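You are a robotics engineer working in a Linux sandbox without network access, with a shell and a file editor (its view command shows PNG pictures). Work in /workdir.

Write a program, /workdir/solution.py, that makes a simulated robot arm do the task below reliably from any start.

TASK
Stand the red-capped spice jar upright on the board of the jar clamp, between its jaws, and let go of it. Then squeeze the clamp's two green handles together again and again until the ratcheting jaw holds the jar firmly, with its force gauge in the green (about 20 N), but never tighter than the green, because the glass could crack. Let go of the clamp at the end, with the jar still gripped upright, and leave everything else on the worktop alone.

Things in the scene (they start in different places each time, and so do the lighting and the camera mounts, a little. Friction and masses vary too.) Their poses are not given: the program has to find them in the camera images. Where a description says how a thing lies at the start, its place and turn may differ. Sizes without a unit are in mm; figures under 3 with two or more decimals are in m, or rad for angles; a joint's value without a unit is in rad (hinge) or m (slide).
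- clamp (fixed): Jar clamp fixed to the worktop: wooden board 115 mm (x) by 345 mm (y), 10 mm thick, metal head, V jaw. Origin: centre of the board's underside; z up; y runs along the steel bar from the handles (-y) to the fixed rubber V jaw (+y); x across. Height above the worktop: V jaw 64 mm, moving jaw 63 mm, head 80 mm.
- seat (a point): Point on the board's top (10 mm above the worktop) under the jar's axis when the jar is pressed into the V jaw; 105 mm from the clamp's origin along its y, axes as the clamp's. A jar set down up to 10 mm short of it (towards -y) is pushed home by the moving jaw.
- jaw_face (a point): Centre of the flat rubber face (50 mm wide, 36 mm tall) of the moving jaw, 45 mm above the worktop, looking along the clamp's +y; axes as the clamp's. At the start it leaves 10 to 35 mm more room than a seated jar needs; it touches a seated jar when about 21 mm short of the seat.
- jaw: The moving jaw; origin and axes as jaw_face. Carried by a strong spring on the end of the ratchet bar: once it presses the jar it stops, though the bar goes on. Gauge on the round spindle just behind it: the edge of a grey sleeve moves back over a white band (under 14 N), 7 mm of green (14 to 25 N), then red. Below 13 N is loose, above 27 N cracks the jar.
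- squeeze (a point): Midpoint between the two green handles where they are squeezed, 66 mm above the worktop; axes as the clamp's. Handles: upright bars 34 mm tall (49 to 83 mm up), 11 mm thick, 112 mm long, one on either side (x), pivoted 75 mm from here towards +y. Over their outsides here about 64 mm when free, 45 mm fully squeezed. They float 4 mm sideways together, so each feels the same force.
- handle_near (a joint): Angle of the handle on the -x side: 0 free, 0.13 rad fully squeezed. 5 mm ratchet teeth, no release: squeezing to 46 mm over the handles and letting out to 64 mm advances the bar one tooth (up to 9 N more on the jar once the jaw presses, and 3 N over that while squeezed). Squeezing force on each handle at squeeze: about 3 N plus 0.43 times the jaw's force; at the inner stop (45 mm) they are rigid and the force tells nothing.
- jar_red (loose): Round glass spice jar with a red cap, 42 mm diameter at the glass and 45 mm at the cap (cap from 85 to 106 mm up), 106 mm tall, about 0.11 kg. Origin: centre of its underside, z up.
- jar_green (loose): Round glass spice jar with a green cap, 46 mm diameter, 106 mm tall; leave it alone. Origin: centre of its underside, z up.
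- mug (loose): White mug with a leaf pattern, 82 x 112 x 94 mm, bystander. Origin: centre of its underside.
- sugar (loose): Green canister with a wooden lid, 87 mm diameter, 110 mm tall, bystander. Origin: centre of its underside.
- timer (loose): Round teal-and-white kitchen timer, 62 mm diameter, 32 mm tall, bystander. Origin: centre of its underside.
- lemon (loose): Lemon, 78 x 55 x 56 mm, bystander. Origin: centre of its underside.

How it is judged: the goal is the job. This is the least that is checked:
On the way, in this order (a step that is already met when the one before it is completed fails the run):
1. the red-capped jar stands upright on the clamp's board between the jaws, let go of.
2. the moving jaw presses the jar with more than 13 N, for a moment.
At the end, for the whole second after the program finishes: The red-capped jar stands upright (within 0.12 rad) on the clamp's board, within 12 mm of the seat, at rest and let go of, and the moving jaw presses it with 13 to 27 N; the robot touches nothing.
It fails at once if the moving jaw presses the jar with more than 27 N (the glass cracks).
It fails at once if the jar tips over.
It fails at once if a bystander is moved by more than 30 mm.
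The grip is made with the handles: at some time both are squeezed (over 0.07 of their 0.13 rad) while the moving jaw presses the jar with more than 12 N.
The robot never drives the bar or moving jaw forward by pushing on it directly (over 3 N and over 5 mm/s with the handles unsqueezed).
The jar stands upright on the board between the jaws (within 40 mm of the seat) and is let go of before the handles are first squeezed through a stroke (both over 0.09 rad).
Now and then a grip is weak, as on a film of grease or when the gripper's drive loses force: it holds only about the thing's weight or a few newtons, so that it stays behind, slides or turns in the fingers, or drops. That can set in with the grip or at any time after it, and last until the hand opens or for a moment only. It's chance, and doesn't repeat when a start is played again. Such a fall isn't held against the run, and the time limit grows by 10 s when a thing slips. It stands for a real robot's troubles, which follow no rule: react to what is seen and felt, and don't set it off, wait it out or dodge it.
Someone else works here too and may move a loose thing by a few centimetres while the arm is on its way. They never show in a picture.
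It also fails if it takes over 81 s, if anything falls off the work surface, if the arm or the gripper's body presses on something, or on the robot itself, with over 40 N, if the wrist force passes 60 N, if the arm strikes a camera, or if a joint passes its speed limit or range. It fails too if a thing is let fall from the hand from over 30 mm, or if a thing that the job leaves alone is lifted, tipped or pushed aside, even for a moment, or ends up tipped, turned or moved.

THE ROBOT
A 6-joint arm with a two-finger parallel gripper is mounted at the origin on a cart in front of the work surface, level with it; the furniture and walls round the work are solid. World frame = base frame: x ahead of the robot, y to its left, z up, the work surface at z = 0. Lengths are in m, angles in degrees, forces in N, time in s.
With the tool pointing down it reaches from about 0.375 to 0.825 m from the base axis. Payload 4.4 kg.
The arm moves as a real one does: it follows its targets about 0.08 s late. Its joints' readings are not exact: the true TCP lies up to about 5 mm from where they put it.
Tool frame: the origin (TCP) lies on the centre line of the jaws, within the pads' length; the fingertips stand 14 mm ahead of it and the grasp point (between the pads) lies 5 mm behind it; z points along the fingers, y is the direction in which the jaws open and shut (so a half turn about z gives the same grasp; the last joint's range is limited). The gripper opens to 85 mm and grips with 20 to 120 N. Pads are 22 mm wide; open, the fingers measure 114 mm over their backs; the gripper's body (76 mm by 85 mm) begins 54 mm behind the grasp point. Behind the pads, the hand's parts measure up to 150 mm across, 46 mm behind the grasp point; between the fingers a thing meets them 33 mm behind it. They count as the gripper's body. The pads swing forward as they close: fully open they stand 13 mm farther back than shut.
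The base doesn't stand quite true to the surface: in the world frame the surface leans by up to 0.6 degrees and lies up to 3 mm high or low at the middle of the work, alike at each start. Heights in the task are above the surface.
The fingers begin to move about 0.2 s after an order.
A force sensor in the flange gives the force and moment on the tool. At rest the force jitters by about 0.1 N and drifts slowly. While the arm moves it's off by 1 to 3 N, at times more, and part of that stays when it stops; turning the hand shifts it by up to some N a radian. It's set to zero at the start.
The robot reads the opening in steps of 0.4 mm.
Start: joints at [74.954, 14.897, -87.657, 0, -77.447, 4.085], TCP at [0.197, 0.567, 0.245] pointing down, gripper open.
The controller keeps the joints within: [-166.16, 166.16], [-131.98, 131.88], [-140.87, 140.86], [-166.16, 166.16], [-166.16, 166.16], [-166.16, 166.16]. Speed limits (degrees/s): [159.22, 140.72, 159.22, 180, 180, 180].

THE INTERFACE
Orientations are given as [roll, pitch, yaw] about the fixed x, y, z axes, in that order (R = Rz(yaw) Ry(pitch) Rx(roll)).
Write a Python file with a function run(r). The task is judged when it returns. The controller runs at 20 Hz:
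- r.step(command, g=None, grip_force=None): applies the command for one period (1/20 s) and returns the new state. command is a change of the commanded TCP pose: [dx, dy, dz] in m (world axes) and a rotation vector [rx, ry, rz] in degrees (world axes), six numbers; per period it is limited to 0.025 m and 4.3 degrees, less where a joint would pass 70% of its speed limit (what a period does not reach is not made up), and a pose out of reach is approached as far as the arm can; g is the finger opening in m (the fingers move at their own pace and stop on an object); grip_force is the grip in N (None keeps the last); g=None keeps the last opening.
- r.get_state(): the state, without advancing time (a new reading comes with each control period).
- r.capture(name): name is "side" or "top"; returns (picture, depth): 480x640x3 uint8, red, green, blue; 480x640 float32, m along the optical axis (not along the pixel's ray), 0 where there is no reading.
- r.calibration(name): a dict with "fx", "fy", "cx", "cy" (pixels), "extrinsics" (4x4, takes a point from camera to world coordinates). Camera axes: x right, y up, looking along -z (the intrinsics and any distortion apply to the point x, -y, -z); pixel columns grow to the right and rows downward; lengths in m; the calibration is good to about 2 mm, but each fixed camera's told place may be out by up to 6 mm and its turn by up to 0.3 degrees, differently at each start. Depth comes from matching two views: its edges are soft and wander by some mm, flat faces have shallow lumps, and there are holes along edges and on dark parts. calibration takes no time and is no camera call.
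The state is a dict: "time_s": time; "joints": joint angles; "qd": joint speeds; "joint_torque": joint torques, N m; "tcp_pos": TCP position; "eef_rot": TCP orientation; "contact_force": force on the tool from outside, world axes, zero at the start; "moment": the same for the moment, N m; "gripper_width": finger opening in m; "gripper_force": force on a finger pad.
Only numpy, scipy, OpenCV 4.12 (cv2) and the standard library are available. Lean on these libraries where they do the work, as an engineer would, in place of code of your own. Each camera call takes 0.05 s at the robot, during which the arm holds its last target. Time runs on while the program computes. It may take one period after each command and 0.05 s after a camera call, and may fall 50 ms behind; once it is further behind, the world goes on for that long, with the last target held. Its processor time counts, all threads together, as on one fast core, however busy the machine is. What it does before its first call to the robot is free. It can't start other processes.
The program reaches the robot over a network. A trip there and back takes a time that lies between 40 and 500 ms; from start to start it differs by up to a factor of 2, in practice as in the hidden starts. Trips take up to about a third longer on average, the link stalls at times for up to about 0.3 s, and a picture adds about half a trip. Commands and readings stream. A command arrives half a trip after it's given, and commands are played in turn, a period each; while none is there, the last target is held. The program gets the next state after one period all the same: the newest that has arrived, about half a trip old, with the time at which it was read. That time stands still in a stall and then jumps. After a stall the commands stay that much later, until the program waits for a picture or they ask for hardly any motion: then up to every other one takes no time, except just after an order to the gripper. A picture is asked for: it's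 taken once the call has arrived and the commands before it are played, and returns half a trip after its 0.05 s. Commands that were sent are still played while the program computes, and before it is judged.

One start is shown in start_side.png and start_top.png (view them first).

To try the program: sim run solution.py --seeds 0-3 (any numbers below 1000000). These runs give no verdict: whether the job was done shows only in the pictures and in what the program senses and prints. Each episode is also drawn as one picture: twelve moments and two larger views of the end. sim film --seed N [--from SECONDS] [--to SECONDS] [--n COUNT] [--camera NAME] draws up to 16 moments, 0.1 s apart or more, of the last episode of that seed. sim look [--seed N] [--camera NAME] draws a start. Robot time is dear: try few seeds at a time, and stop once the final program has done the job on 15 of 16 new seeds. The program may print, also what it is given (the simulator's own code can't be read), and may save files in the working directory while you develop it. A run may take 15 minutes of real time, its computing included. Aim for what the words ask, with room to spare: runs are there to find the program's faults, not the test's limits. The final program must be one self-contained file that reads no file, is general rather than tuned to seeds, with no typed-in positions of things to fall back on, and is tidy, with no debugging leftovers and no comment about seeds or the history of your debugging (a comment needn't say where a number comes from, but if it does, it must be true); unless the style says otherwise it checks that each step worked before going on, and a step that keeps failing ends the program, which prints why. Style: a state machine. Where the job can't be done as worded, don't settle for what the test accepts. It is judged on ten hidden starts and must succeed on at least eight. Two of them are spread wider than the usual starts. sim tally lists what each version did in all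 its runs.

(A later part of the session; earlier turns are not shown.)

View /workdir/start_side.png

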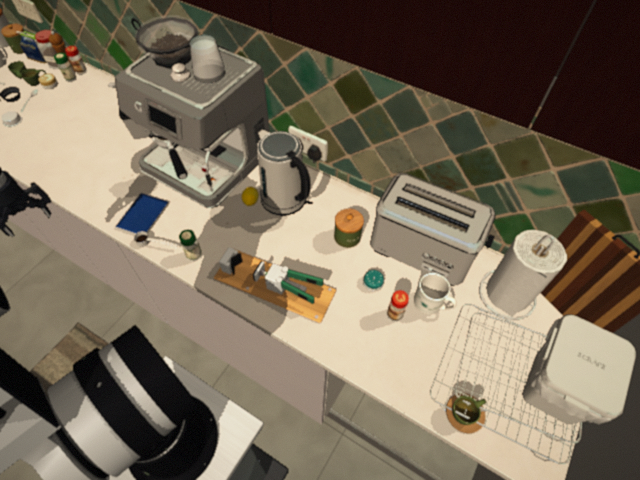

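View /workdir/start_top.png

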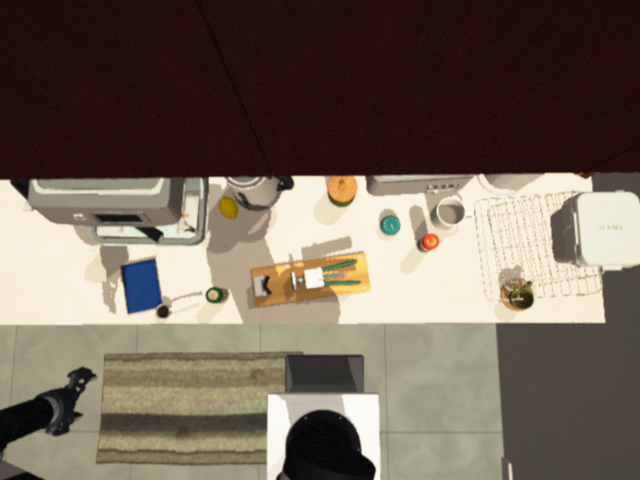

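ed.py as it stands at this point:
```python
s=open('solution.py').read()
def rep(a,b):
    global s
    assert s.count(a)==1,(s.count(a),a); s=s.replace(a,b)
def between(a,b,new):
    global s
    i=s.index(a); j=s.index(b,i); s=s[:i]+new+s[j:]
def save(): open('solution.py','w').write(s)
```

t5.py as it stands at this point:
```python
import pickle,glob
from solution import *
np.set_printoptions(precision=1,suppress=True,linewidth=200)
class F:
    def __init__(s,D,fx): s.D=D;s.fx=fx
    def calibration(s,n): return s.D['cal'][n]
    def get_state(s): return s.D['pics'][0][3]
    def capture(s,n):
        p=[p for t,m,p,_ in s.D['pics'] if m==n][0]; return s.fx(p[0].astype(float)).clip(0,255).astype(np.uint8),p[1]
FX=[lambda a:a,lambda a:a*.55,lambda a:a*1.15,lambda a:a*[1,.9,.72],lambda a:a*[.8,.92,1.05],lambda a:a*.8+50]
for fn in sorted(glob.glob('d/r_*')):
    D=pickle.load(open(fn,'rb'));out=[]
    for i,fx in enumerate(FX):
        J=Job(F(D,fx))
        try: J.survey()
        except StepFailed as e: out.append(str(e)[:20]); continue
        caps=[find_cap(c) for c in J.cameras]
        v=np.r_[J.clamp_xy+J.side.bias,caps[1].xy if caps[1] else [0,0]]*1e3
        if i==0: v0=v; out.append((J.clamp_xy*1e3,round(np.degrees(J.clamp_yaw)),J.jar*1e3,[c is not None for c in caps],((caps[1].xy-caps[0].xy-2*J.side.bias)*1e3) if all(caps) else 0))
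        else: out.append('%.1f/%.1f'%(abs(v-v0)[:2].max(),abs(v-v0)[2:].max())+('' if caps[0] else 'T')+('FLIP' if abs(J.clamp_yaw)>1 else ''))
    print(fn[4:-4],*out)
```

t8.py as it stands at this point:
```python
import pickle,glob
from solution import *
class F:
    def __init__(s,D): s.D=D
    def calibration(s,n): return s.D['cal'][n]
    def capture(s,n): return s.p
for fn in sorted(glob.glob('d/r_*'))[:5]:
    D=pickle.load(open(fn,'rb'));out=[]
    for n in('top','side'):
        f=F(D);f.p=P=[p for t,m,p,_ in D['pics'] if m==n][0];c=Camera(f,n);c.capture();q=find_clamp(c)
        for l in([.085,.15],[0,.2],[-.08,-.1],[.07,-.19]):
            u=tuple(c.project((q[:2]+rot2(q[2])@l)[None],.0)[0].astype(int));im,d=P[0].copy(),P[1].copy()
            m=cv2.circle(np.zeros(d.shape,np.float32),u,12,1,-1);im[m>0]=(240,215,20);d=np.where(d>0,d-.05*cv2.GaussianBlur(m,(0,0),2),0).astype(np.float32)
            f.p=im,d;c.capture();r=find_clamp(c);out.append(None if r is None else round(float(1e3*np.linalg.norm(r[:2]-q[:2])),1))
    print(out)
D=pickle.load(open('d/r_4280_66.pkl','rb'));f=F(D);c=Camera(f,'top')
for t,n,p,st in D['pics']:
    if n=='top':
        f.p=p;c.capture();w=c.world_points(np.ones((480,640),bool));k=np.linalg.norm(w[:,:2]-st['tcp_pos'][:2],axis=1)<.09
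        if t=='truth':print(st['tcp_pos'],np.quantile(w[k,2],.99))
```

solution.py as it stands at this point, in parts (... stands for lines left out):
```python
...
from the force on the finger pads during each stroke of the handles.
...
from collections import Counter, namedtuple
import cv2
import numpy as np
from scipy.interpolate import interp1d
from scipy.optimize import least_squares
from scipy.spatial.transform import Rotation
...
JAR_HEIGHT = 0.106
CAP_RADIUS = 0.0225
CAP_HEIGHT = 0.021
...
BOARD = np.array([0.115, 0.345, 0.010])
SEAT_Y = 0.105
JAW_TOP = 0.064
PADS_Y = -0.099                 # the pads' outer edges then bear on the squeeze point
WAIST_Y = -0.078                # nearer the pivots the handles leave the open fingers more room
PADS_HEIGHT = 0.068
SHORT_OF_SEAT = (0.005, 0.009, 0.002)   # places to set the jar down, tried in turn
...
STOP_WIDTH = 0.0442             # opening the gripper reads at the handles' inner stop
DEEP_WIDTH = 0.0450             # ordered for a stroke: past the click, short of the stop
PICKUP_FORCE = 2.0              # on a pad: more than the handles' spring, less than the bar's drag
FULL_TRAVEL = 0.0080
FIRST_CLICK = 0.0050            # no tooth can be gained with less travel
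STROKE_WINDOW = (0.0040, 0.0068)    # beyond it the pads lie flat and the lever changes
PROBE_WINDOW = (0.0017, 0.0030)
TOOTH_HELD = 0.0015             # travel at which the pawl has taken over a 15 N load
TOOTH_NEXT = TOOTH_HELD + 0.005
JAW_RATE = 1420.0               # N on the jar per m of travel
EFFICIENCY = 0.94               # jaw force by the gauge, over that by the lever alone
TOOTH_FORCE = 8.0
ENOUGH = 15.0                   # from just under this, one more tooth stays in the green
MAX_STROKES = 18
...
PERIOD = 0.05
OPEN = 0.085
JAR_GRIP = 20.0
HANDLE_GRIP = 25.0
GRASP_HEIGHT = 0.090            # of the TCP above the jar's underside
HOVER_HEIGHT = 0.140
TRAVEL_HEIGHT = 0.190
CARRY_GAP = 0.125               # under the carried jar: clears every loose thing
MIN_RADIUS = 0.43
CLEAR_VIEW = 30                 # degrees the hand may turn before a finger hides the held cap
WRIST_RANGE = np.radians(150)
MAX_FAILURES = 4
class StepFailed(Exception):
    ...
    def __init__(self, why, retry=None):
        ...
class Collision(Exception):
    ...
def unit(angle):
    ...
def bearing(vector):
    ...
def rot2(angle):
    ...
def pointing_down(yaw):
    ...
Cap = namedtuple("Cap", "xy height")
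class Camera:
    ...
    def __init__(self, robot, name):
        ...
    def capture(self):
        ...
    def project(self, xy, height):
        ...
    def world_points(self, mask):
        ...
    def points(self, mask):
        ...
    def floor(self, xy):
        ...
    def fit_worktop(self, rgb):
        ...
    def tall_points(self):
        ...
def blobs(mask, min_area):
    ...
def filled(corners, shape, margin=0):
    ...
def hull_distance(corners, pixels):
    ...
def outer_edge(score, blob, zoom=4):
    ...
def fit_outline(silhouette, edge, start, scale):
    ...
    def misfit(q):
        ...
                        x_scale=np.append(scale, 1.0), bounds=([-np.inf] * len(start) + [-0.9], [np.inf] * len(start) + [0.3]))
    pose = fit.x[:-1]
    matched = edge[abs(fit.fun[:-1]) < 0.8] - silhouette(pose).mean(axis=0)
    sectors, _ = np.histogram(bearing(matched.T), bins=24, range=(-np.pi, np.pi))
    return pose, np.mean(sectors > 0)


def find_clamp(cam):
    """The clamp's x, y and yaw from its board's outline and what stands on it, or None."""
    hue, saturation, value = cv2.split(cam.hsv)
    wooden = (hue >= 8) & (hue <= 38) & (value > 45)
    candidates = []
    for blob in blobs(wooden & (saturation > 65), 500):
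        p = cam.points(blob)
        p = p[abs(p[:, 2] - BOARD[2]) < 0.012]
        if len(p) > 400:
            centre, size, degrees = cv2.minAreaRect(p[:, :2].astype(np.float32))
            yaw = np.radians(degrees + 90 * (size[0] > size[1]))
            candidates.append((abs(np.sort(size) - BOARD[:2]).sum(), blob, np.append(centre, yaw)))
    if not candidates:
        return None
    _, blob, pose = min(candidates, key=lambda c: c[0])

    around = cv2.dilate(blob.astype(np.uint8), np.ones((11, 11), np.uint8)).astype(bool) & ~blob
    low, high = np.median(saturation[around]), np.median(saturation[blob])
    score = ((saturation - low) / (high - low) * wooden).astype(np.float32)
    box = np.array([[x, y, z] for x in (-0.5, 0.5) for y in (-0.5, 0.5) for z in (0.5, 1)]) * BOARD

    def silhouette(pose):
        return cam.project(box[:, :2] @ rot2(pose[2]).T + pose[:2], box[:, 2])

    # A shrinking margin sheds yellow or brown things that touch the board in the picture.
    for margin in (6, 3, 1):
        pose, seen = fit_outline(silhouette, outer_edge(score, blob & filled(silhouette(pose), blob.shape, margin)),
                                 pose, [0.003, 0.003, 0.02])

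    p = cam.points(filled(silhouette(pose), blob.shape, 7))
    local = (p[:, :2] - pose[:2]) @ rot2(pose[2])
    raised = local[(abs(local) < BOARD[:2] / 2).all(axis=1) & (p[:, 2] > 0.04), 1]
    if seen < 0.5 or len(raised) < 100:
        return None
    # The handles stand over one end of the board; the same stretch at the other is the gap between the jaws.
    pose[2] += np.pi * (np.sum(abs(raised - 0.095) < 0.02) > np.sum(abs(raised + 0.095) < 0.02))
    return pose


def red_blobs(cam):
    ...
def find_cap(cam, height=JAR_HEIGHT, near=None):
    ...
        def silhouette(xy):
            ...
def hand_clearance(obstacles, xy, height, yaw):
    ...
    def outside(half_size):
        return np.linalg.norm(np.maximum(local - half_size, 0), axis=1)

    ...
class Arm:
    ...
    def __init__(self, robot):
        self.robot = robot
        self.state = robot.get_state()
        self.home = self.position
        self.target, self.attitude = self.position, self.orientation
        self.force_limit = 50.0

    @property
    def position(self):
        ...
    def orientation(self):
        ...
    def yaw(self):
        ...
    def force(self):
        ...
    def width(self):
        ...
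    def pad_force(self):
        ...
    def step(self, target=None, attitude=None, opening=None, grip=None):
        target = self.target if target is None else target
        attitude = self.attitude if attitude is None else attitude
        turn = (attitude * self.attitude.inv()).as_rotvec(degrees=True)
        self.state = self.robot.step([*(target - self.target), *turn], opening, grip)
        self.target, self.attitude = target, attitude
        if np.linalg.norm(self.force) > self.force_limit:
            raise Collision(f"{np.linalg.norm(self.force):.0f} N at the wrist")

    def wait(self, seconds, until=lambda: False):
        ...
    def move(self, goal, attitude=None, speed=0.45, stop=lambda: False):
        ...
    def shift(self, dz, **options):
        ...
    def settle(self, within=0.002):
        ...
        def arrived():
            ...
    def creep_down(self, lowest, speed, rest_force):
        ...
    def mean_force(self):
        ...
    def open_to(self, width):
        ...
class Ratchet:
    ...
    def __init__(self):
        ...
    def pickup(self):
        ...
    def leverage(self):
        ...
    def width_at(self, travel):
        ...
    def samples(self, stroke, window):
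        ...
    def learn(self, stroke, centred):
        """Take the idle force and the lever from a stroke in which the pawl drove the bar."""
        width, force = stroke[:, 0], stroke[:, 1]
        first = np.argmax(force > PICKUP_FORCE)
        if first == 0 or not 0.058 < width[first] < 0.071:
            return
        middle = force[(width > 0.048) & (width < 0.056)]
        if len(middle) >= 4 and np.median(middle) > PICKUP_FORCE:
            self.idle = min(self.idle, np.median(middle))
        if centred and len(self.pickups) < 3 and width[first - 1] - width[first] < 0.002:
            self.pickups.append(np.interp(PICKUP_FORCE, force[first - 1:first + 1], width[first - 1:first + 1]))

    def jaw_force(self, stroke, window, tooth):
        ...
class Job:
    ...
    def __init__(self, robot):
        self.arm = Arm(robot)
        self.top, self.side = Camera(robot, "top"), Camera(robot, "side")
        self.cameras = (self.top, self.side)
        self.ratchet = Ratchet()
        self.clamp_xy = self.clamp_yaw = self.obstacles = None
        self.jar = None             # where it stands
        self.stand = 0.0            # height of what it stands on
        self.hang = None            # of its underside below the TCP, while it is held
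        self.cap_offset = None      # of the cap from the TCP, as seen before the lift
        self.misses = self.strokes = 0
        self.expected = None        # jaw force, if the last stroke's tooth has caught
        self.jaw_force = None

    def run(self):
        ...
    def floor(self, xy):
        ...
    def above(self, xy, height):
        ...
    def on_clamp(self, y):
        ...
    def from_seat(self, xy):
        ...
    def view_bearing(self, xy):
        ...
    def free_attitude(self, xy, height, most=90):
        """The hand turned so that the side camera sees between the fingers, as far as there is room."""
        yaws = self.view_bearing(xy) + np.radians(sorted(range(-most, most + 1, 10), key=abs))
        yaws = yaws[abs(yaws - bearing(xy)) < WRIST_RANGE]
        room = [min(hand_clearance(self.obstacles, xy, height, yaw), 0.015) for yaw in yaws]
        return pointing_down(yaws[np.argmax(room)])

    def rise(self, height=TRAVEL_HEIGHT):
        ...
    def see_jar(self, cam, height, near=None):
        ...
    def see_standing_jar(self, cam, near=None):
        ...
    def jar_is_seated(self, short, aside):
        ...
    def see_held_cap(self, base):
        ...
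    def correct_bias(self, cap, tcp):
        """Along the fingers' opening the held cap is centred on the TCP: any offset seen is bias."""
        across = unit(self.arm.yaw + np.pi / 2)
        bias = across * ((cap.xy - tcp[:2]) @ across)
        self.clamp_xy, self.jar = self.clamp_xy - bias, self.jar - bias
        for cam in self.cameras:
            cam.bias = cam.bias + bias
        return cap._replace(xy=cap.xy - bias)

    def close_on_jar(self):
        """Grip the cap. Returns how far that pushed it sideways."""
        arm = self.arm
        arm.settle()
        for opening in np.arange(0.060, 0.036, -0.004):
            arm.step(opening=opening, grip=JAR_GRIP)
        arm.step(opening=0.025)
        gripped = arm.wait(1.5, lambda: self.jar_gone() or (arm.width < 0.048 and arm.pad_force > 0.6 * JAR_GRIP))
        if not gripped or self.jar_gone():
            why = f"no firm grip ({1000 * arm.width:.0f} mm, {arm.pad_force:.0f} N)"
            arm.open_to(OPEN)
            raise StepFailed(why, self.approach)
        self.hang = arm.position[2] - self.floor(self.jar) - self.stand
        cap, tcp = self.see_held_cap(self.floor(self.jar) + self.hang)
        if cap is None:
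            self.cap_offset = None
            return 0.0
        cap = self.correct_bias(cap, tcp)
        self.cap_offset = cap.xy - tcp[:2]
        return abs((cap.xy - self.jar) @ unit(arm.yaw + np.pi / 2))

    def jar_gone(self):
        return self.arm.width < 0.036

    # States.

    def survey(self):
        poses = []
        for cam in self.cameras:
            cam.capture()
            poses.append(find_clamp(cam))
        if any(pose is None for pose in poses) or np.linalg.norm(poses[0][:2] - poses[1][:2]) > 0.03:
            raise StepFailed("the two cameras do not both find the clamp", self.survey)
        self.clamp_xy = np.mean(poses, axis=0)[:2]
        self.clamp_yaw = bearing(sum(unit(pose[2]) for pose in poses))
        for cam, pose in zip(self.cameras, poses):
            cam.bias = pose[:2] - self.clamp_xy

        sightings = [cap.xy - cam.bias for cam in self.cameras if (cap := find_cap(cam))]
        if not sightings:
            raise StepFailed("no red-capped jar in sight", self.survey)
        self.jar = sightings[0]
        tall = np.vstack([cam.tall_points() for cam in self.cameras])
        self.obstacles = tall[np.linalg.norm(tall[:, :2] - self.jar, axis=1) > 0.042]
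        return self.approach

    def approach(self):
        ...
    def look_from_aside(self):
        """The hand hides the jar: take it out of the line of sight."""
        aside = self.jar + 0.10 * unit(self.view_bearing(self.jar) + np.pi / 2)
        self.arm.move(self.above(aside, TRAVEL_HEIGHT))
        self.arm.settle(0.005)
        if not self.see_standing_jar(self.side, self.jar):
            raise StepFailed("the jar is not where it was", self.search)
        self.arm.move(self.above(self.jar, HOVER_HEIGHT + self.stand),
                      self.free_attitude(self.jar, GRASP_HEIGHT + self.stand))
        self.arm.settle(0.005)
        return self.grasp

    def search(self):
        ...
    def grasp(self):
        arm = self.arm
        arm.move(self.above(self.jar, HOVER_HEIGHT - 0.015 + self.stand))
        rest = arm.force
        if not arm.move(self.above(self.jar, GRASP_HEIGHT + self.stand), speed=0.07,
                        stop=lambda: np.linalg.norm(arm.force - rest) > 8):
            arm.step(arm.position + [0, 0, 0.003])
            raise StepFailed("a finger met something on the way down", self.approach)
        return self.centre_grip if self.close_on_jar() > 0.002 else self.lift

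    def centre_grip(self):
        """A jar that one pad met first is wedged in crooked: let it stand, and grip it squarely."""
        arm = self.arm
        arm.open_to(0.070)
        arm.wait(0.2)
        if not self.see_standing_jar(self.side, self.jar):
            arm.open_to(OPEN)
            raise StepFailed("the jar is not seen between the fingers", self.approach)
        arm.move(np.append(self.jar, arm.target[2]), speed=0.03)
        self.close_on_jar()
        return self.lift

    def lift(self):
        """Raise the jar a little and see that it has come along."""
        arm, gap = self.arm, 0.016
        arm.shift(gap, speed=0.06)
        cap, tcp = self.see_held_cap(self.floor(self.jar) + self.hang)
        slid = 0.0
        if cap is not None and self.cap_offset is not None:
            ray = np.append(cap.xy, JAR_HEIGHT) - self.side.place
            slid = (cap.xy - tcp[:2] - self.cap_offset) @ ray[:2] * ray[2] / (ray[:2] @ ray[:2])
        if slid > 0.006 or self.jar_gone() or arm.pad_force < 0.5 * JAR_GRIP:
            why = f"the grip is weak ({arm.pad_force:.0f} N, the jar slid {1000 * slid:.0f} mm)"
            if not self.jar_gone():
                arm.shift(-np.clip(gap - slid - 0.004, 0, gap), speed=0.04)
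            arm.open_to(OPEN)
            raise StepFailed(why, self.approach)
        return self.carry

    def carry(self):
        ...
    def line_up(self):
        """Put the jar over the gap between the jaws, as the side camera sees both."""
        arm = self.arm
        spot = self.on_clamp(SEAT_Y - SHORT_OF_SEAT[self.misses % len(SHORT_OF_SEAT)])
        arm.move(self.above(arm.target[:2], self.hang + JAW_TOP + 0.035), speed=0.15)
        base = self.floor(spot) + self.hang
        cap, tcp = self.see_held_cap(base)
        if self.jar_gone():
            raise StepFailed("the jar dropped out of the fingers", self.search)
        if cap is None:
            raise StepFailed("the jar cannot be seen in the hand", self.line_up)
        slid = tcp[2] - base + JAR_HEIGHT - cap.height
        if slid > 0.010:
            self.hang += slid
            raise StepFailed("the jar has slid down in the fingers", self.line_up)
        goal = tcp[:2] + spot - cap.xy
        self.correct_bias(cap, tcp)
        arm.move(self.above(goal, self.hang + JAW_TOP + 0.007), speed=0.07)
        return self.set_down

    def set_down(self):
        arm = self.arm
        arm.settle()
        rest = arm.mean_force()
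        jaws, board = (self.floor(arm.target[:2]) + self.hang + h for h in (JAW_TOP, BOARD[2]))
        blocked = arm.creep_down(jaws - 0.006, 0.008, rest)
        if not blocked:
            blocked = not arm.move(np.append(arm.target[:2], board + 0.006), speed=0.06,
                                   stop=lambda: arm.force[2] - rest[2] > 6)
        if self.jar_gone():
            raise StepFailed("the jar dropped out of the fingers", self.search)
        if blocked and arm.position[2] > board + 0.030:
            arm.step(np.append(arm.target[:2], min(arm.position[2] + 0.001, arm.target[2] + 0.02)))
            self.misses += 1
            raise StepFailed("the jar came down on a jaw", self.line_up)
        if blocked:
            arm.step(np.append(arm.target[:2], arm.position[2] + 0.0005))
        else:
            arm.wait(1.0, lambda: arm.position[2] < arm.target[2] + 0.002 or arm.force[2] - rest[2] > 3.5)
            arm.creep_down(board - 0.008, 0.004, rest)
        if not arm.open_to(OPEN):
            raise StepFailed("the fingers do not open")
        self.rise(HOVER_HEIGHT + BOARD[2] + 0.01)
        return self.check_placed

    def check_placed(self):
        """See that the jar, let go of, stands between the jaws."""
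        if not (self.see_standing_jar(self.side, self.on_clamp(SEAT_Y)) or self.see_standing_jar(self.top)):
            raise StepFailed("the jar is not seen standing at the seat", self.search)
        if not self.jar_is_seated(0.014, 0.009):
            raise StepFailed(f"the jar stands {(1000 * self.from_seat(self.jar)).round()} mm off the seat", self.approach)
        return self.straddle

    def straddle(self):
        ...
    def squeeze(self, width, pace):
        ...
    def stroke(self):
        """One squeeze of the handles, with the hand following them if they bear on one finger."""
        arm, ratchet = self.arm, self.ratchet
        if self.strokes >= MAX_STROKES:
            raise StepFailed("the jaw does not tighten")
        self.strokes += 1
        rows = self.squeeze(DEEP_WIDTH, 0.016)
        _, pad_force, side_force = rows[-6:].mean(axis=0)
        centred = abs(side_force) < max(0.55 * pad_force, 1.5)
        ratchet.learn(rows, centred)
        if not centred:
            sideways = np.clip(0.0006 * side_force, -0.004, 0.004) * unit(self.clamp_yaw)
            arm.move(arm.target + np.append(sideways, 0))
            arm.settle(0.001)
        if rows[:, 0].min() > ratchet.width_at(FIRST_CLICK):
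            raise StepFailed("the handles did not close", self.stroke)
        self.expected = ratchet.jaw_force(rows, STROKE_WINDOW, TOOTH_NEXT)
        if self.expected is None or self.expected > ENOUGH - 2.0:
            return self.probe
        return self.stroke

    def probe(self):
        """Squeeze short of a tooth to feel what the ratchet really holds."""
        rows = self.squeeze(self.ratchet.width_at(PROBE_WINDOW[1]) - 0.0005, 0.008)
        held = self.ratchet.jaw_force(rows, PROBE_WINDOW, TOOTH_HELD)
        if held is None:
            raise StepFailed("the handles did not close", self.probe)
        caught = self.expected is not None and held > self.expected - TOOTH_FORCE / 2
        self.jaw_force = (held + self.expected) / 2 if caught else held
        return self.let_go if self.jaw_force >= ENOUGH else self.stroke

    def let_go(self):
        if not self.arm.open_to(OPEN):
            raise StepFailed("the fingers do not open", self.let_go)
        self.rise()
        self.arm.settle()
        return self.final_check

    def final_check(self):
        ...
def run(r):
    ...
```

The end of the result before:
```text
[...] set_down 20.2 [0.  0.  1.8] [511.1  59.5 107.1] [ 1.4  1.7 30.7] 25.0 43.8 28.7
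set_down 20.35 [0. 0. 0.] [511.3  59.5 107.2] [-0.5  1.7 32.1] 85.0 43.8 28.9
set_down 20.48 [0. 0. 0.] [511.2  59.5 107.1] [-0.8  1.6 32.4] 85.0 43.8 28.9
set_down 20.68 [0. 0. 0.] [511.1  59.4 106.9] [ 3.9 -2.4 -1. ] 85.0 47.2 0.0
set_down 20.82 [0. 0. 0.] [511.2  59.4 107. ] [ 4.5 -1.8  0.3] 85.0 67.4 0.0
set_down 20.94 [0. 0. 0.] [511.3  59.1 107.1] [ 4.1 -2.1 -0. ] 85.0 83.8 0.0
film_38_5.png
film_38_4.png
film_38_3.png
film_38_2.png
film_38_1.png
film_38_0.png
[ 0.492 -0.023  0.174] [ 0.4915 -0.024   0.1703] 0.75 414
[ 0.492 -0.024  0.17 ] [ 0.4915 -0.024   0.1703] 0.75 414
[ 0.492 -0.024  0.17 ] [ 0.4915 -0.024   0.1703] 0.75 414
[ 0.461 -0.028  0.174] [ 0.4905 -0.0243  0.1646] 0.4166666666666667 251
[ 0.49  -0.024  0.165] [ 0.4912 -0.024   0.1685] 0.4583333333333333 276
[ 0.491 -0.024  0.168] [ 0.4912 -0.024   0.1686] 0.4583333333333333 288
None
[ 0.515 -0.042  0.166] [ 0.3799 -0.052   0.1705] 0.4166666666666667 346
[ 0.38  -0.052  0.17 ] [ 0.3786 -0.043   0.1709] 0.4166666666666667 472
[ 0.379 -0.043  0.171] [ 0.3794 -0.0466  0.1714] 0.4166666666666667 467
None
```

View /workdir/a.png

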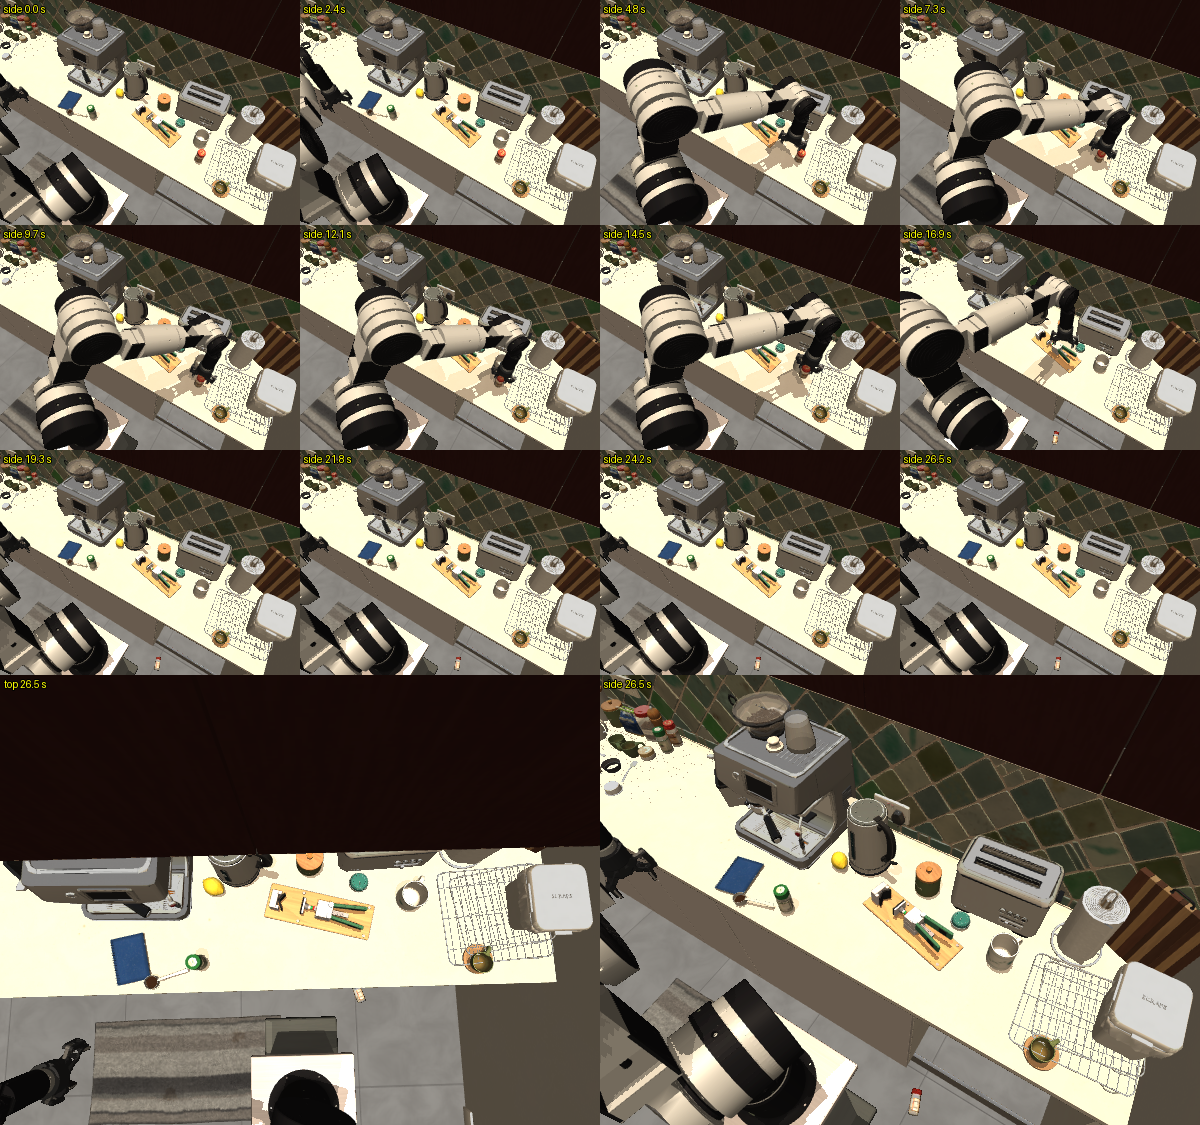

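```bash
cd /workdir; python3 - <<'E'
from ed import *
between("def find_clamp(cam):","    around = cv2.dilate",'''def rough_board(cam, wood):
    """x, y and yaw of the patch of wood, at the board's height, that is nearest its size."""
    candidates = []
    for blob in blobs(wood, 500):
        p = cam.points(blob)
        p = p[abs(p[:, 2] - BOARD[2]) < 0.012]
        if len(p) > 400:
            centre, size, degrees = cv2.minAreaRect(p[:, :2].astype(np.float32))
            yaw = np.radians(degrees + 90 * (size[0] > size[1]))
            candidates.append((abs(np.sort(size) - BOARD[:2]).sum(), np.append(centre, yaw)))
    return min(candidates, key=lambda c: c[0])[1] if candidates else None


def find_clamp(cam, guess=None):
    """The clamp's x, y and yaw from its board's outline and what stands on it, or None."""
    hue, saturation, value = cv2.split(cam.hsv)
    brownish = (hue >= 8) & (hue <= 38) & (value > 45)
    wood = brownish & (saturation > 65)
    box = np.array([[x, y, z] for x in (-0.5, 0.5) for y in (-0.5, 0.5) for z in (0.5, 1)]) * BOARD

    def silhouette(pose):
        return cam.project(box[:, :2] @ rot2(pose[2]).T + pose[:2], box[:, 2])

    pose = rough_board(cam, wood) if guess is None else guess
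    if pose is None:
        return None
    blob = wood & filled(silhouette(pose), wood.shape, 10)
    if blob.sum() < 500:
        return None
''')
between("    score = ((saturation - low)","    p = cam.points(filled(silhouette(pose), blob.shape, 7))",'''    score = ((saturation - low) / (high - low) * brownish).astype(np.float32)
    # A shrinking margin sheds yellow or brown things that touch the board in the picture.
    for margin in (7, 3, 1):
        edge = outer_edge(score, blob & filled(silhouette(pose), blob.shape, margin))
        pose, seen = fit_outline(silhouette, edge, pose, [0.003, 0.003, 0.02])

''')
rep("if seen < 0.5 or len(raised)","if seen < 0.35 or len(raised)")
between("        poses = []\n","        if any(pose is None",'''        for cam in self.cameras:
            cam.capture()
        from_top = find_clamp(self.top)
        poses = [from_top, find_clamp(self.side, from_top)]
''')
# signed clearance
rep("        return np.linalg.norm(np.maximum(local - half_size, 0), axis=1)","        beyond = local - half_size\n        return np.linalg.norm(np.maximum(beyond, 0), axis=1) + np.minimum(beyond.max(axis=1), 0)")
rep("        return pointing_down(yaws[np.argmax(room)])","        if max(room) < -0.008:\n            raise StepFailed(f\"there is no room for the hand at {xy.round(3)}\")\n        return pointing_down(yaws[np.argmax(room)])")
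# slip
between("    def jar_gone(self):","    # States.",'''    def seen_slide(self, cap, tcp):
        """How far the jar has slid down since it was gripped: that shifts it towards the camera."""
        if cap is None or self.cap_offset is None:
            return None
        ray = np.append(cap.xy, tcp[2]) - self.side.place
        nearer = self.cap_offset - (cap.xy - tcp[:2]) @ unit(bearing(ray))
        return nearer * -ray[2] / np.hypot(*ray[:2])

    def jar_gone(self):
        return self.arm.width < 0.036

''')
rep("self.cap_offset = cap.xy - tcp[:2]\n","self.cap_offset = (cap.xy - tcp[:2]) @ unit(self.view_bearing(cap.xy))\n")
rep("# of the cap from the TCP, as seen before the lift","# from the TCP along the line of sight, before the lift")
between("        slid = 0.0\n","        if slid > 0.006 or","        slid = self.seen_slide(cap, tcp) or 0.0\n")
between("        slid = tcp[2] - base","        goal = tcp",'''        by_depth, by_sight = tcp[2] - base + JAR_HEIGHT - cap.height, self.seen_slide(cap, tcp)
        slid = by_depth - 0.004 if by_sight is None else (by_depth + by_sight) / 2
        grip_faltered, arm.least_pad_force = arm.least_pad_force < 0.75 * JAR_GRIP, np.inf
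        if slid > (0.002 if grip_faltered else 0.006):
            self.hang += slid
            raise StepFailed(f"the jar has slid {1000 * slid:.0f} mm down in the fingers", self.line_up)
''')
rep("        self.force_limit = 50.0\n","        self.force_limit = 50.0\n        self.least_pad_force = np.inf\n")
rep("        self.target, self.attitude = target, attitude\n","        self.target, self.attitude = target, attitude\n        self.least_pad_force = min(self.least_pad_force, self.pad_force)\n")
rep("        arm, gap = self.arm, 0.016\n","        arm, gap = self.arm, 0.016\n        arm.least_pad_force = np.inf\n")
rep("board - 0.008, 0.004","board - 0.012, 0.004")
between("        if not self.see_standing_jar(self.side, self.jar):\n            arm.open_to","        self.close_on_jar()\n        return self.lift",'''        cap = self.see_jar(self.side, JAR_HEIGHT + self.stand, self.jar)
        if cap is None or np.linalg.norm(cap.xy - arm.target[:2]) > 0.016:
            arm.open_to(OPEN)
            raise StepFailed("the jar is not seen between the fingers", self.approach)
        self.jar = cap.xy
        arm.move(np.append(self.jar, arm.target[2]), speed=0.03)
''')
rep("self.jar_is_seated(0.014, 0.009)","self.jar_is_seated(0.012, 0.009)")
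rep("if first == 0 or not 0.058 < width[first] < 0.071:","if first == 0 or not 0.058 < width[first] < 0.071 or width.min() > 0.048:")
rep("from a stroke in which","from a whole stroke in which")
rep('''            raise StepFailed("the handles did not close", self.stroke)''','''            arm.open_to(OPEN)
            raise StepFailed("the handles did not close", self.stroke)''')
rep('''            raise StepFailed("the handles did not close", self.probe)''','''            self.arm.open_to(OPEN)
            raise StepFailed("the handles did not close", self.probe)''')
save()
E
python3 t5.py | sed 's/array//g' | cut -c1-140; sed -i 's/r=find_clamp(c);/r=find_clamp(c,q+[.008,-.009,.005] if n=="side" else None);/' t8.py; python3 t8.py; sed -n '/^class Job/,$p' solution.py
```

```text
4007_82 (([591.8, -48.1]), 10, ([490. , 248.2]), [True, True], ([-0.5,  1.8])) 0.0/0.5 0.2/0.3 0.0/0.1 0.1/0.1 0.1/0.6
4019_194 (([491.5, -20.1]), 10, ([551.3, 197. ]), [True, True], ([1.6, 3.3])) 0.0/0.1 0.2/0.1 0.0/0.1 0.0/0.0 0.0/0.1
4032_130 (([461., -89.]), -7, ([526.3, 293.1]), [True, True], ([-0.1,  3.9])) 0.0/0.2 0.3/0.9 0.0/0.2 0.0/0.2 0.0/0.4
4038_114 (([485.6, 103.4]), -16, ([ 422.5, -388.9]), [True, True], ([ 2.1, -7.4])) 0.0/0.1 0.7/0.6 0.0/0.0 0.0/0.0 0.2/0.2
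4078_53 (([456.7, -38.6]), -11, ([ 439.7, -271.8]), [True, True], ([ 2.5, -2. ])) 0.0/0.1 0.3/0.3 0.0/0.0 0.0/0.0 0.1/0.4
4109_-57 (([ 527.7, -114.9]), -4, ([512.4, 334.6]), [True, True], ([3.7, 3.8])) 0.1/0.0 0.3/0.2 0.0/0.1 0.1/0.0 0.1/0.2
4128_71 (([533.8,  73.7]), -14, ([547.4, 322.8]), [True, True], ([2.9, 4.1])) 0.1/0.1 1.1/0.2 0.0/0.1 0.1/0.1 0.5/0.2
4158_93 (([538.9,  -9.7]), -4, ([396.5, 325.9]), [True, True], ([-0.1,  0.3])) 0.0/0.0 0.2/0.4 0.0/0.1 0.0/0.0 0.1/0.1
4263_145 (([570.9,  74.8]), -2, ([ 446.1, -281. ]), [True, True], ([0.5, 0.8])) 0.0/0.1 0.4/0.5 0.0/0.0 0.0/0.0 0.1/0.3
4266_252 (([477.6, -35.9]), -17, ([505.4, 240.5]), [True, True], ([ 0.2, -0.4])) 0.0/0.1 0.3/0.2 0.0/0.2 0.0/0.1 0.1/0.2
4267_-11 (([516.5,  85.6]), -8, ([ 427.7, -178.8]), [True, True], ([ 1.5, -1.2])) 0.0/0.2 0.4/0.3 0.1/0.0 0.1/0.0 0.1/0.3
4276_234 (([518.8, 117. ]), -9, ([ 436.8, -392.9]), [True, True], ([1.9, 2.5])) 0.0/0.3 0.3/0.4 0.0/0.1 0.0/0.1 0.1/0.6
4280_66 (([ 604.4, -103.1]), 8, ([ 424. , -419.6]), [True, True], ([0.6, 2.6])) 0.0/0.1 0.4/0.3 0.1/0.0 0.1/0.0 0.1/0.4
4285_127 (([592.2, -67.9]), -14, ([ 515.9, -396.7]), [True, True], ([ 3.7, -0.9])) 0.0/0.2 0.2/0.2 0.0/0.0 0.0/0.0 0.0/0.4
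[0.6, 1.0, 0.1, 0.6, 0.4, 0.5, 0.2, 0.6]
[0.1, 0.3, 0.1, None, 0.3, 0.2, 0.3, 0.3]
[0.3, 0.7, 0.1, 0.6, 0.2, 0.4, 0.1, 0.4]
[0.4, 0.0, 0.1, 0.7, 0.8, 0.2, 0.5, 0.4]
[0.2, 0.9, 0.2, 0.7, 0.3, 0.2, 0.2, 0.4]
class Job:
    """The state machine. Each state is a method that returns the next one, or None when done."""

    def __init__(self, robot):
        self.arm = Arm(robot)
        self.top, self.side = Camera(robot, "top"), Camera(robot, "side")
        self.cameras = (self.top, self.side)
        self.ratchet = Ratchet()
        self.clamp_xy = self.clamp_yaw = self.obstacles = None
        self.jar = None             # where it stands
        self.stand = 0.0            # height of what it stands on
        self.hang = None            # of its underside below the TCP, while it is held
        self.cap_offset = None      # from the TCP along the line of sight, before the lift
        self.misses = self.strokes = 0
        self.expected = None        # jaw force, if the last stroke's tooth has caught
        self.jaw_force = None

    def run(self):
        failures = Counter()
        state = self.survey
        while state:
            try:
                state = state()
            except Collision as collision:
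                self.arm.force_limit = np.inf
                self.arm.move(self.arm.position + [0, 0, 0.005])
                print(f"Stopped in {state.__name__}: {collision}.")
                return
            except StepFailed as failure:
                failures[state.__name__] += 1
                if failure.retry is None or failures[state.__name__] >= MAX_FAILURES:
                    print(f"Stopped in {state.__name__}: {failure}.")
                    return
                print(f"{state.__name__}: {failure}; trying again.")
                state = failure.retry
        print(f"Done: the jaw holds the jar with about {self.jaw_force:.1f} N after {self.strokes} strokes.")

    # Places and poses, in the arm's frame.

    def floor(self, xy):
        return np.mean([cam.floor(xy) for cam in self.cameras])

    def above(self, xy, height):
        return np.append(xy, self.floor(xy) + height)

    def on_clamp(self, y):
        return self.clamp_xy + rot2(self.clamp_yaw) @ [0.0, y]

    def from_seat(self, xy):
        return (xy - self.on_clamp(SEAT_Y)) @ rot2(self.clamp_yaw)

    def view_bearing(self, xy):
        return bearing(xy - self.side.place[:2])

    def free_attitude(self, xy, height, most=90):
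        """The hand turned so that the side camera sees between the fingers, as far as there is room."""
        yaws = self.view_bearing(xy) + np.radians(sorted(range(-most, most + 1, 10), key=abs))
        yaws = yaws[abs(yaws - bearing(xy)) < WRIST_RANGE]
        room = [min(hand_clearance(self.obstacles, xy, height, yaw), 0.015) for yaw in yaws]
        if max(room) < -0.008:
            raise StepFailed(f"there is no room for the hand at {xy.round(3)}")
        return pointing_down(yaws[np.argmax(room)])

    def rise(self, height=TRAVEL_HEIGHT):
        goal = self.above(self.arm.target[:2], height)
        if goal[2] > self.arm.target[2]:
            self.arm.move(goal, speed=0.25)

    def see_jar(self, cam, height, near=None):
        cam.capture()
        cap = find_cap(cam, height, None if near is None else near + cam.bias)
        return cap and cap._replace(xy=cap.xy - cam.bias)

    def see_standing_jar(self, cam, near=None):
        """Look for the jar upright on the worktop or the board, and note where it stands."""
        cap = self.see_jar(cam, JAR_HEIGHT, near)
        if cap is None:
            return False
        on_board = (abs((cap.xy - self.clamp_xy) @ rot2(self.clamp_yaw)) < BOARD[:2] / 2).all()
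        stand = BOARD[2] if on_board else 0.0
        if on_board:
            cap = find_cap(cam, JAR_HEIGHT + stand, cap.xy + cam.bias)
            cap = cap and cap._replace(xy=cap.xy - cam.bias)
        if cap is None or abs(cap.height - JAR_HEIGHT - stand) > 0.015:
            return False
        self.jar, self.stand = cap.xy, stand
        return True

    def jar_is_seated(self, short, aside):
        x, y = self.from_seat(self.jar)
        return self.stand > 0 and abs(x) < aside and -short < y < 0.008

    def see_held_cap(self, base):
        """The cap as the side camera sees it, and the TCP meanwhile; `base` is the TCP's z with the jar on the worktop."""
        arm = self.arm
        arm.settle(0.004)
        before = arm.position
        if abs(np.degrees(arm.yaw - self.view_bearing(before[:2]))) > CLEAR_VIEW + 5:
            return None, before
        cap = self.see_jar(self.side, before[2] - base + JAR_HEIGHT, before[:2])
        arm.step()
        return cap, (before + arm.position) / 2

    def correct_bias(self, cap, tcp):
        """Along the fingers' opening the held cap is centred on the TCP: any offset seen is bias."""
        across = unit(self.arm.yaw + np.pi / 2)
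        bias = across * ((cap.xy - tcp[:2]) @ across)
        self.clamp_xy, self.jar = self.clamp_xy - bias, self.jar - bias
        for cam in self.cameras:
            cam.bias = cam.bias + bias
        return cap._replace(xy=cap.xy - bias)

    def close_on_jar(self):
        """Grip the cap. Returns how far that pushed it sideways."""
        arm = self.arm
        arm.settle()
        for opening in np.arange(0.060, 0.036, -0.004):
            arm.step(opening=opening, grip=JAR_GRIP)
        arm.step(opening=0.025)
        gripped = arm.wait(1.5, lambda: self.jar_gone() or (arm.width < 0.048 and arm.pad_force > 0.6 * JAR_GRIP))
        if not gripped or self.jar_gone():
            why = f"no firm grip ({1000 * arm.width:.0f} mm, {arm.pad_force:.0f} N)"
            arm.open_to(OPEN)
            raise StepFailed(why, self.approach)
        self.hang = arm.position[2] - self.floor(self.jar) - self.stand
        cap, tcp = self.see_held_cap(self.floor(self.jar) + self.hang)
        if cap is None:
            self.cap_offset = None
            return 0.0
        cap = self.correct_bias(cap, tcp)
        self.cap_offset = (cap.xy - tcp[:2]) @ unit(self.view_bearing(cap.xy))
        return abs((cap.xy - self.jar) @ unit(arm.yaw + np.pi / 2))

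    def seen_slide(self, cap, tcp):
        """How far the jar has slid down since it was gripped: that shifts it towards the camera."""
        if cap is None or self.cap_offset is None:
            return None
        ray = np.append(cap.xy, tcp[2]) - self.side.place
        nearer = self.cap_offset - (cap.xy - tcp[:2]) @ unit(bearing(ray))
        return nearer * -ray[2] / np.hypot(*ray[:2])

    def jar_gone(self):
        return self.arm.width < 0.036

    # States.

    def survey(self):
        for cam in self.cameras:
            cam.capture()
        from_top = find_clamp(self.top)
        poses = [from_top, find_clamp(self.side, from_top)]
        if any(pose is None for pose in poses) or np.linalg.norm(poses[0][:2] - poses[1][:2]) > 0.03:
            raise StepFailed("the two cameras do not both find the clamp", self.survey)
        self.clamp_xy = np.mean(poses, axis=0)[:2]
        self.clamp_yaw = bearing(sum(unit(pose[2]) for pose in poses))
        for cam, pose in zip(self.cameras, poses):
            cam.bias = pose[:2] - self.clamp_xy

        sightings = [cap.xy - cam.bias for cam in self.cameras if (cap := find_cap(cam))]
        if not sightings:
            raise StepFailed("no red-capped jar in sight", self.survey)
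        self.jar = sightings[0]
        tall = np.vstack([cam.tall_points() for cam in self.cameras])
        self.obstacles = tall[np.linalg.norm(tall[:, :2] - self.jar, axis=1) > 0.042]
        return self.approach

    def approach(self):
        """Go over the jar and look again, since it may have been moved."""
        arm = self.arm
        self.rise(HOVER_HEIGHT + self.stand)
        for _ in range(3):
            expected = self.jar
            attitude = self.free_attitude(expected, GRASP_HEIGHT + self.stand)
            hover = self.above(expected, HOVER_HEIGHT + self.stand)
            arm.move(hover, attitude)
            arm.settle(0.005)
            if not self.see_standing_jar(self.side, expected):
                return self.look_from_aside
            if np.linalg.norm(self.jar - expected) < 0.012:
                return self.grasp
        raise StepFailed("the jar does not stay in one place", self.search)

    def look_from_aside(self):
        """The hand hides the jar: take it out of the line of sight."""
        aside = self.jar + 0.10 * unit(self.view_bearing(self.jar) + np.pi / 2)
        self.arm.move(self.above(aside, TRAVEL_HEIGHT))
        self.arm.settle(0.005)
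        if not self.see_standing_jar(self.side, self.jar):
            raise StepFailed("the jar is not where it was", self.search)
        self.arm.move(self.above(self.jar, HOVER_HEIGHT + self.stand),
                      self.free_attitude(self.jar, GRASP_HEIGHT + self.stand))
        self.arm.settle(0.005)
        return self.grasp

    def search(self):
        """Find the jar anew, if need be with the arm back at its start, out of the pictures."""
        self.arm.step(opening=OPEN)
        self.rise()
        for retreat in (False, True):
            if retreat:
                self.arm.move(self.arm.home, pointing_down(bearing(self.arm.home)))
            if any(self.see_standing_jar(cam) for cam in (self.side, self.top)):
                return self.check_placed if self.jar_is_seated(0.012, 0.008) else self.approach
        raise StepFailed("the jar is nowhere to be seen upright", self.search)

    def grasp(self):
        arm = self.arm
        arm.move(self.above(self.jar, HOVER_HEIGHT - 0.015 + self.stand))
        rest = arm.force
        if not arm.move(self.above(self.jar, GRASP_HEIGHT + self.stand), speed=0.07,
                        stop=lambda: np.linalg.norm(arm.force - rest) > 8):
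            arm.step(arm.position + [0, 0, 0.003])
            raise StepFailed("a finger met something on the way down", self.approach)
        return self.centre_grip if self.close_on_jar() > 0.002 else self.lift

    def centre_grip(self):
        """A jar that one pad met first is wedged in crooked: let it stand, and grip it squarely."""
        arm = self.arm
        arm.open_to(0.070)
        arm.wait(0.2)
        cap = self.see_jar(self.side, JAR_HEIGHT + self.stand, self.jar)
        if cap is None or np.linalg.norm(cap.xy - arm.target[:2]) > 0.016:
            arm.open_to(OPEN)
            raise StepFailed("the jar is not seen between the fingers", self.approach)
        self.jar = cap.xy
        arm.move(np.append(self.jar, arm.target[2]), speed=0.03)
        self.close_on_jar()
        return self.lift

    def lift(self):
        """Raise the jar a little and see that it has come along."""
        arm, gap = self.arm, 0.016
        arm.least_pad_force = np.inf
        arm.shift(gap, speed=0.06)
        cap, tcp = self.see_held_cap(self.floor(self.jar) + self.hang)
        slid = self.seen_slide(cap, tcp) or 0.0
        if slid > 0.006 or self.jar_gone() or arm.pad_force < 0.5 * JAR_GRIP:
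            why = f"the grip is weak ({arm.pad_force:.0f} N, the jar slid {1000 * slid:.0f} mm)"
            if not self.jar_gone():
                arm.shift(-np.clip(gap - slid - 0.004, 0, gap), speed=0.04)
            arm.open_to(OPEN)
            raise StepFailed(why, self.approach)
        return self.carry

    def carry(self):
        arm = self.arm
        spot = self.on_clamp(SEAT_Y - SHORT_OF_SEAT[0])
        attitude = self.free_attitude(spot, self.hang + BOARD[2], CLEAR_VIEW)
        if not (arm.move(self.above(arm.target[:2], self.hang + CARRY_GAP), speed=0.25, stop=self.jar_gone)
                and arm.move(self.above(spot, self.hang + CARRY_GAP), attitude, speed=0.35, stop=self.jar_gone)):
            raise StepFailed("the jar dropped out of the fingers", self.search)
        return self.line_up

    def line_up(self):
        """Put the jar over the gap between the jaws, as the side camera sees both."""
        arm = self.arm
        spot = self.on_clamp(SEAT_Y - SHORT_OF_SEAT[self.misses % len(SHORT_OF_SEAT)])
        arm.move(self.above(arm.target[:2], self.hang + JAW_TOP + 0.035), speed=0.15)
        base = self.floor(spot) + self.hang
        cap, tcp = self.see_held_cap(base)
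        if self.jar_gone():
            raise StepFailed("the jar dropped out of the fingers", self.search)
        if cap is None:
            raise StepFailed("the jar cannot be seen in the hand", self.line_up)
        by_depth, by_sight = tcp[2] - base + JAR_HEIGHT - cap.height, self.seen_slide(cap, tcp)
        slid = by_depth - 0.004 if by_sight is None else (by_depth + by_sight) / 2
        grip_faltered, arm.least_pad_force = arm.least_pad_force < 0.75 * JAR_GRIP, np.inf
        if slid > (0.002 if grip_faltered else 0.006):
            self.hang += slid
            raise StepFailed(f"the jar has slid {1000 * slid:.0f} mm down in the fingers", self.line_up)
        goal = tcp[:2] + spot - cap.xy
        self.correct_bias(cap, tcp)
        arm.move(self.above(goal, self.hang + JAW_TOP + 0.007), speed=0.07)
        return self.set_down

    def set_down(self):
        arm = self.arm
        arm.settle()
        rest = arm.mean_force()
        jaws, board = (self.floor(arm.target[:2]) + self.hang + h for h in (JAW_TOP, BOARD[2]))
        blocked = arm.creep_down(jaws - 0.006, 0.008, rest)
        if not blocked:
            blocked = not arm.move(np.append(arm.target[:2], board + 0.006), speed=0.06,
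                                   stop=lambda: arm.force[2] - rest[2] > 6)
        if self.jar_gone():
            raise StepFailed("the jar dropped out of the fingers", self.search)
        if blocked and arm.position[2] > board + 0.030:
            arm.step(np.append(arm.target[:2], min(arm.position[2] + 0.001, arm.target[2] + 0.02)))
            self.misses += 1
            raise StepFailed("the jar came down on a jaw", self.line_up)
        if blocked:
            arm.step(np.append(arm.target[:2], arm.position[2] + 0.0005))
        else:
            arm.wait(1.0, lambda: arm.position[2] < arm.target[2] + 0.002 or arm.force[2] - rest[2] > 3.5)
            arm.creep_down(board - 0.012, 0.004, rest)
        if not arm.open_to(OPEN):
            raise StepFailed("the fingers do not open")
        self.rise(HOVER_HEIGHT + BOARD[2] + 0.01)
        return self.check_placed

    def check_placed(self):
        """See that the jar, let go of, stands between the jaws."""
        if not (self.see_standing_jar(self.side, self.on_clamp(SEAT_Y)) or self.see_standing_jar(self.top)):
            raise StepFailed("the jar is not seen standing at the seat", self.search)
        if not self.jar_is_seated(0.012, 0.009):
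            raise StepFailed(f"the jar stands {(1000 * self.from_seat(self.jar)).round()} mm off the seat", self.approach)
        return self.straddle

    def straddle(self):
        """Lower the open fingers on either side of the handles."""
        arm, waist = self.arm, self.on_clamp(WAIST_Y)
        yaws = self.clamp_yaw + np.pi * np.arange(-1.5, 2)
        turns = (yaws - bearing(waist) + np.pi) % (2 * np.pi) - np.pi
        yaw = min(bearing(waist) + turns[abs(turns) < WRIST_RANGE], key=lambda y: abs(y - arm.yaw))
        arm.move(self.above(waist, HOVER_HEIGHT), pointing_down(yaw))
        arm.move(self.above(waist, 0.100), speed=0.1)
        arm.settle(0.003)
        rest = arm.mean_force()
        if not arm.move(self.above(waist, PADS_HEIGHT), speed=0.035, stop=lambda: arm.force[2] - rest[2] > 6):
            arm.move(self.above(waist, HOVER_HEIGHT))
            raise StepFailed("a finger came down on a handle")
        arm.move(self.above(self.on_clamp(PADS_Y), PADS_HEIGHT), speed=0.06)
        arm.settle()
        return self.stroke

    def squeeze(self, width, pace):
        """Let the handles out, then close to this width. Rows of opening, pad force, side force."""
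        arm, across = self.arm, unit(self.clamp_yaw)
        let_out = self.ratchet.pickup + 0.007
        arm.step(opening=let_out, grip=HANDLE_GRIP)
        if not arm.wait(2.0, lambda: abs(arm.width - let_out) < 0.002):
            raise StepFailed("the fingers do not open", self.stroke)
        orders = [*np.arange(let_out - 0.003, width, -pace * PERIOD), width]
        rows, last_time = [], None
        for i in range(len(orders) + round(1.2 / PERIOD)):
            arm.step(opening=orders[i] if i < len(orders) else None)
            if arm.state["time_s"] != last_time:
                last_time = arm.state["time_s"]
                rows.append([arm.width, arm.pad_force, arm.force[:2] @ across])
            if arm.width < width + 0.0018 or abs(rows[-1][2] - rows[0][2]) > 12:
                break
        arm.step(opening=let_out)
        rows = np.array(rows)
        rows[:, 2] -= np.median(rows[:6, 2])
        return rows

    def stroke(self):
        """One squeeze of the handles, with the hand following them if they bear on one finger."""
        arm, ratchet = self.arm, self.ratchet
        if self.strokes >= MAX_STROKES:
            raise StepFailed("the jaw does not tighten")
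        self.strokes += 1
        rows = self.squeeze(DEEP_WIDTH, 0.016)
        _, pad_force, side_force = rows[-6:].mean(axis=0)
        centred = abs(side_force) < max(0.55 * pad_force, 1.5)
        ratchet.learn(rows, centred)
        if not centred:
            sideways = np.clip(0.0006 * side_force, -0.004, 0.004) * unit(self.clamp_yaw)
            arm.move(arm.target + np.append(sideways, 0))
            arm.settle(0.001)
        if rows[:, 0].min() > ratchet.width_at(FIRST_CLICK):
            arm.open_to(OPEN)
            raise StepFailed("the handles did not close", self.stroke)
        self.expected = ratchet.jaw_force(rows, STROKE_WINDOW, TOOTH_NEXT)
        if self.expected is None or self.expected > ENOUGH - 2.0:
            return self.probe
        return self.stroke

    def probe(self):
        """Squeeze short of a tooth to feel what the ratchet really holds."""
        rows = self.squeeze(self.ratchet.width_at(PROBE_WINDOW[1]) - 0.0005, 0.008)
        held = self.ratchet.jaw_force(rows, PROBE_WINDOW, TOOTH_HELD)
        if held is None:
            self.arm.open_to(OPEN)
            raise StepFailed("the handles did not close", self.probe)
        caught = self.expected is not None and held > self.expected - TOOTH_FORCE / 2
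        self.jaw_force = (held + self.expected) / 2 if caught else held
        return self.let_go if self.jaw_force >= ENOUGH else self.stroke

    def let_go(self):
        if not self.arm.open_to(OPEN):
            raise StepFailed("the fingers do not open", self.let_go)
        self.rise()
        self.arm.settle()
        return self.final_check

    def final_check(self):
        seat = self.on_clamp(SEAT_Y)
        if not any(self.see_standing_jar(cam, seat) and self.jar_is_seated(0.008, 0.008) for cam in self.cameras[::-1]):
            raise StepFailed("the jar is not seen upright on the seat", self.final_check)
        return None


def run(r):
    cv2.setNumThreads(1)
    Job(r).run()
```

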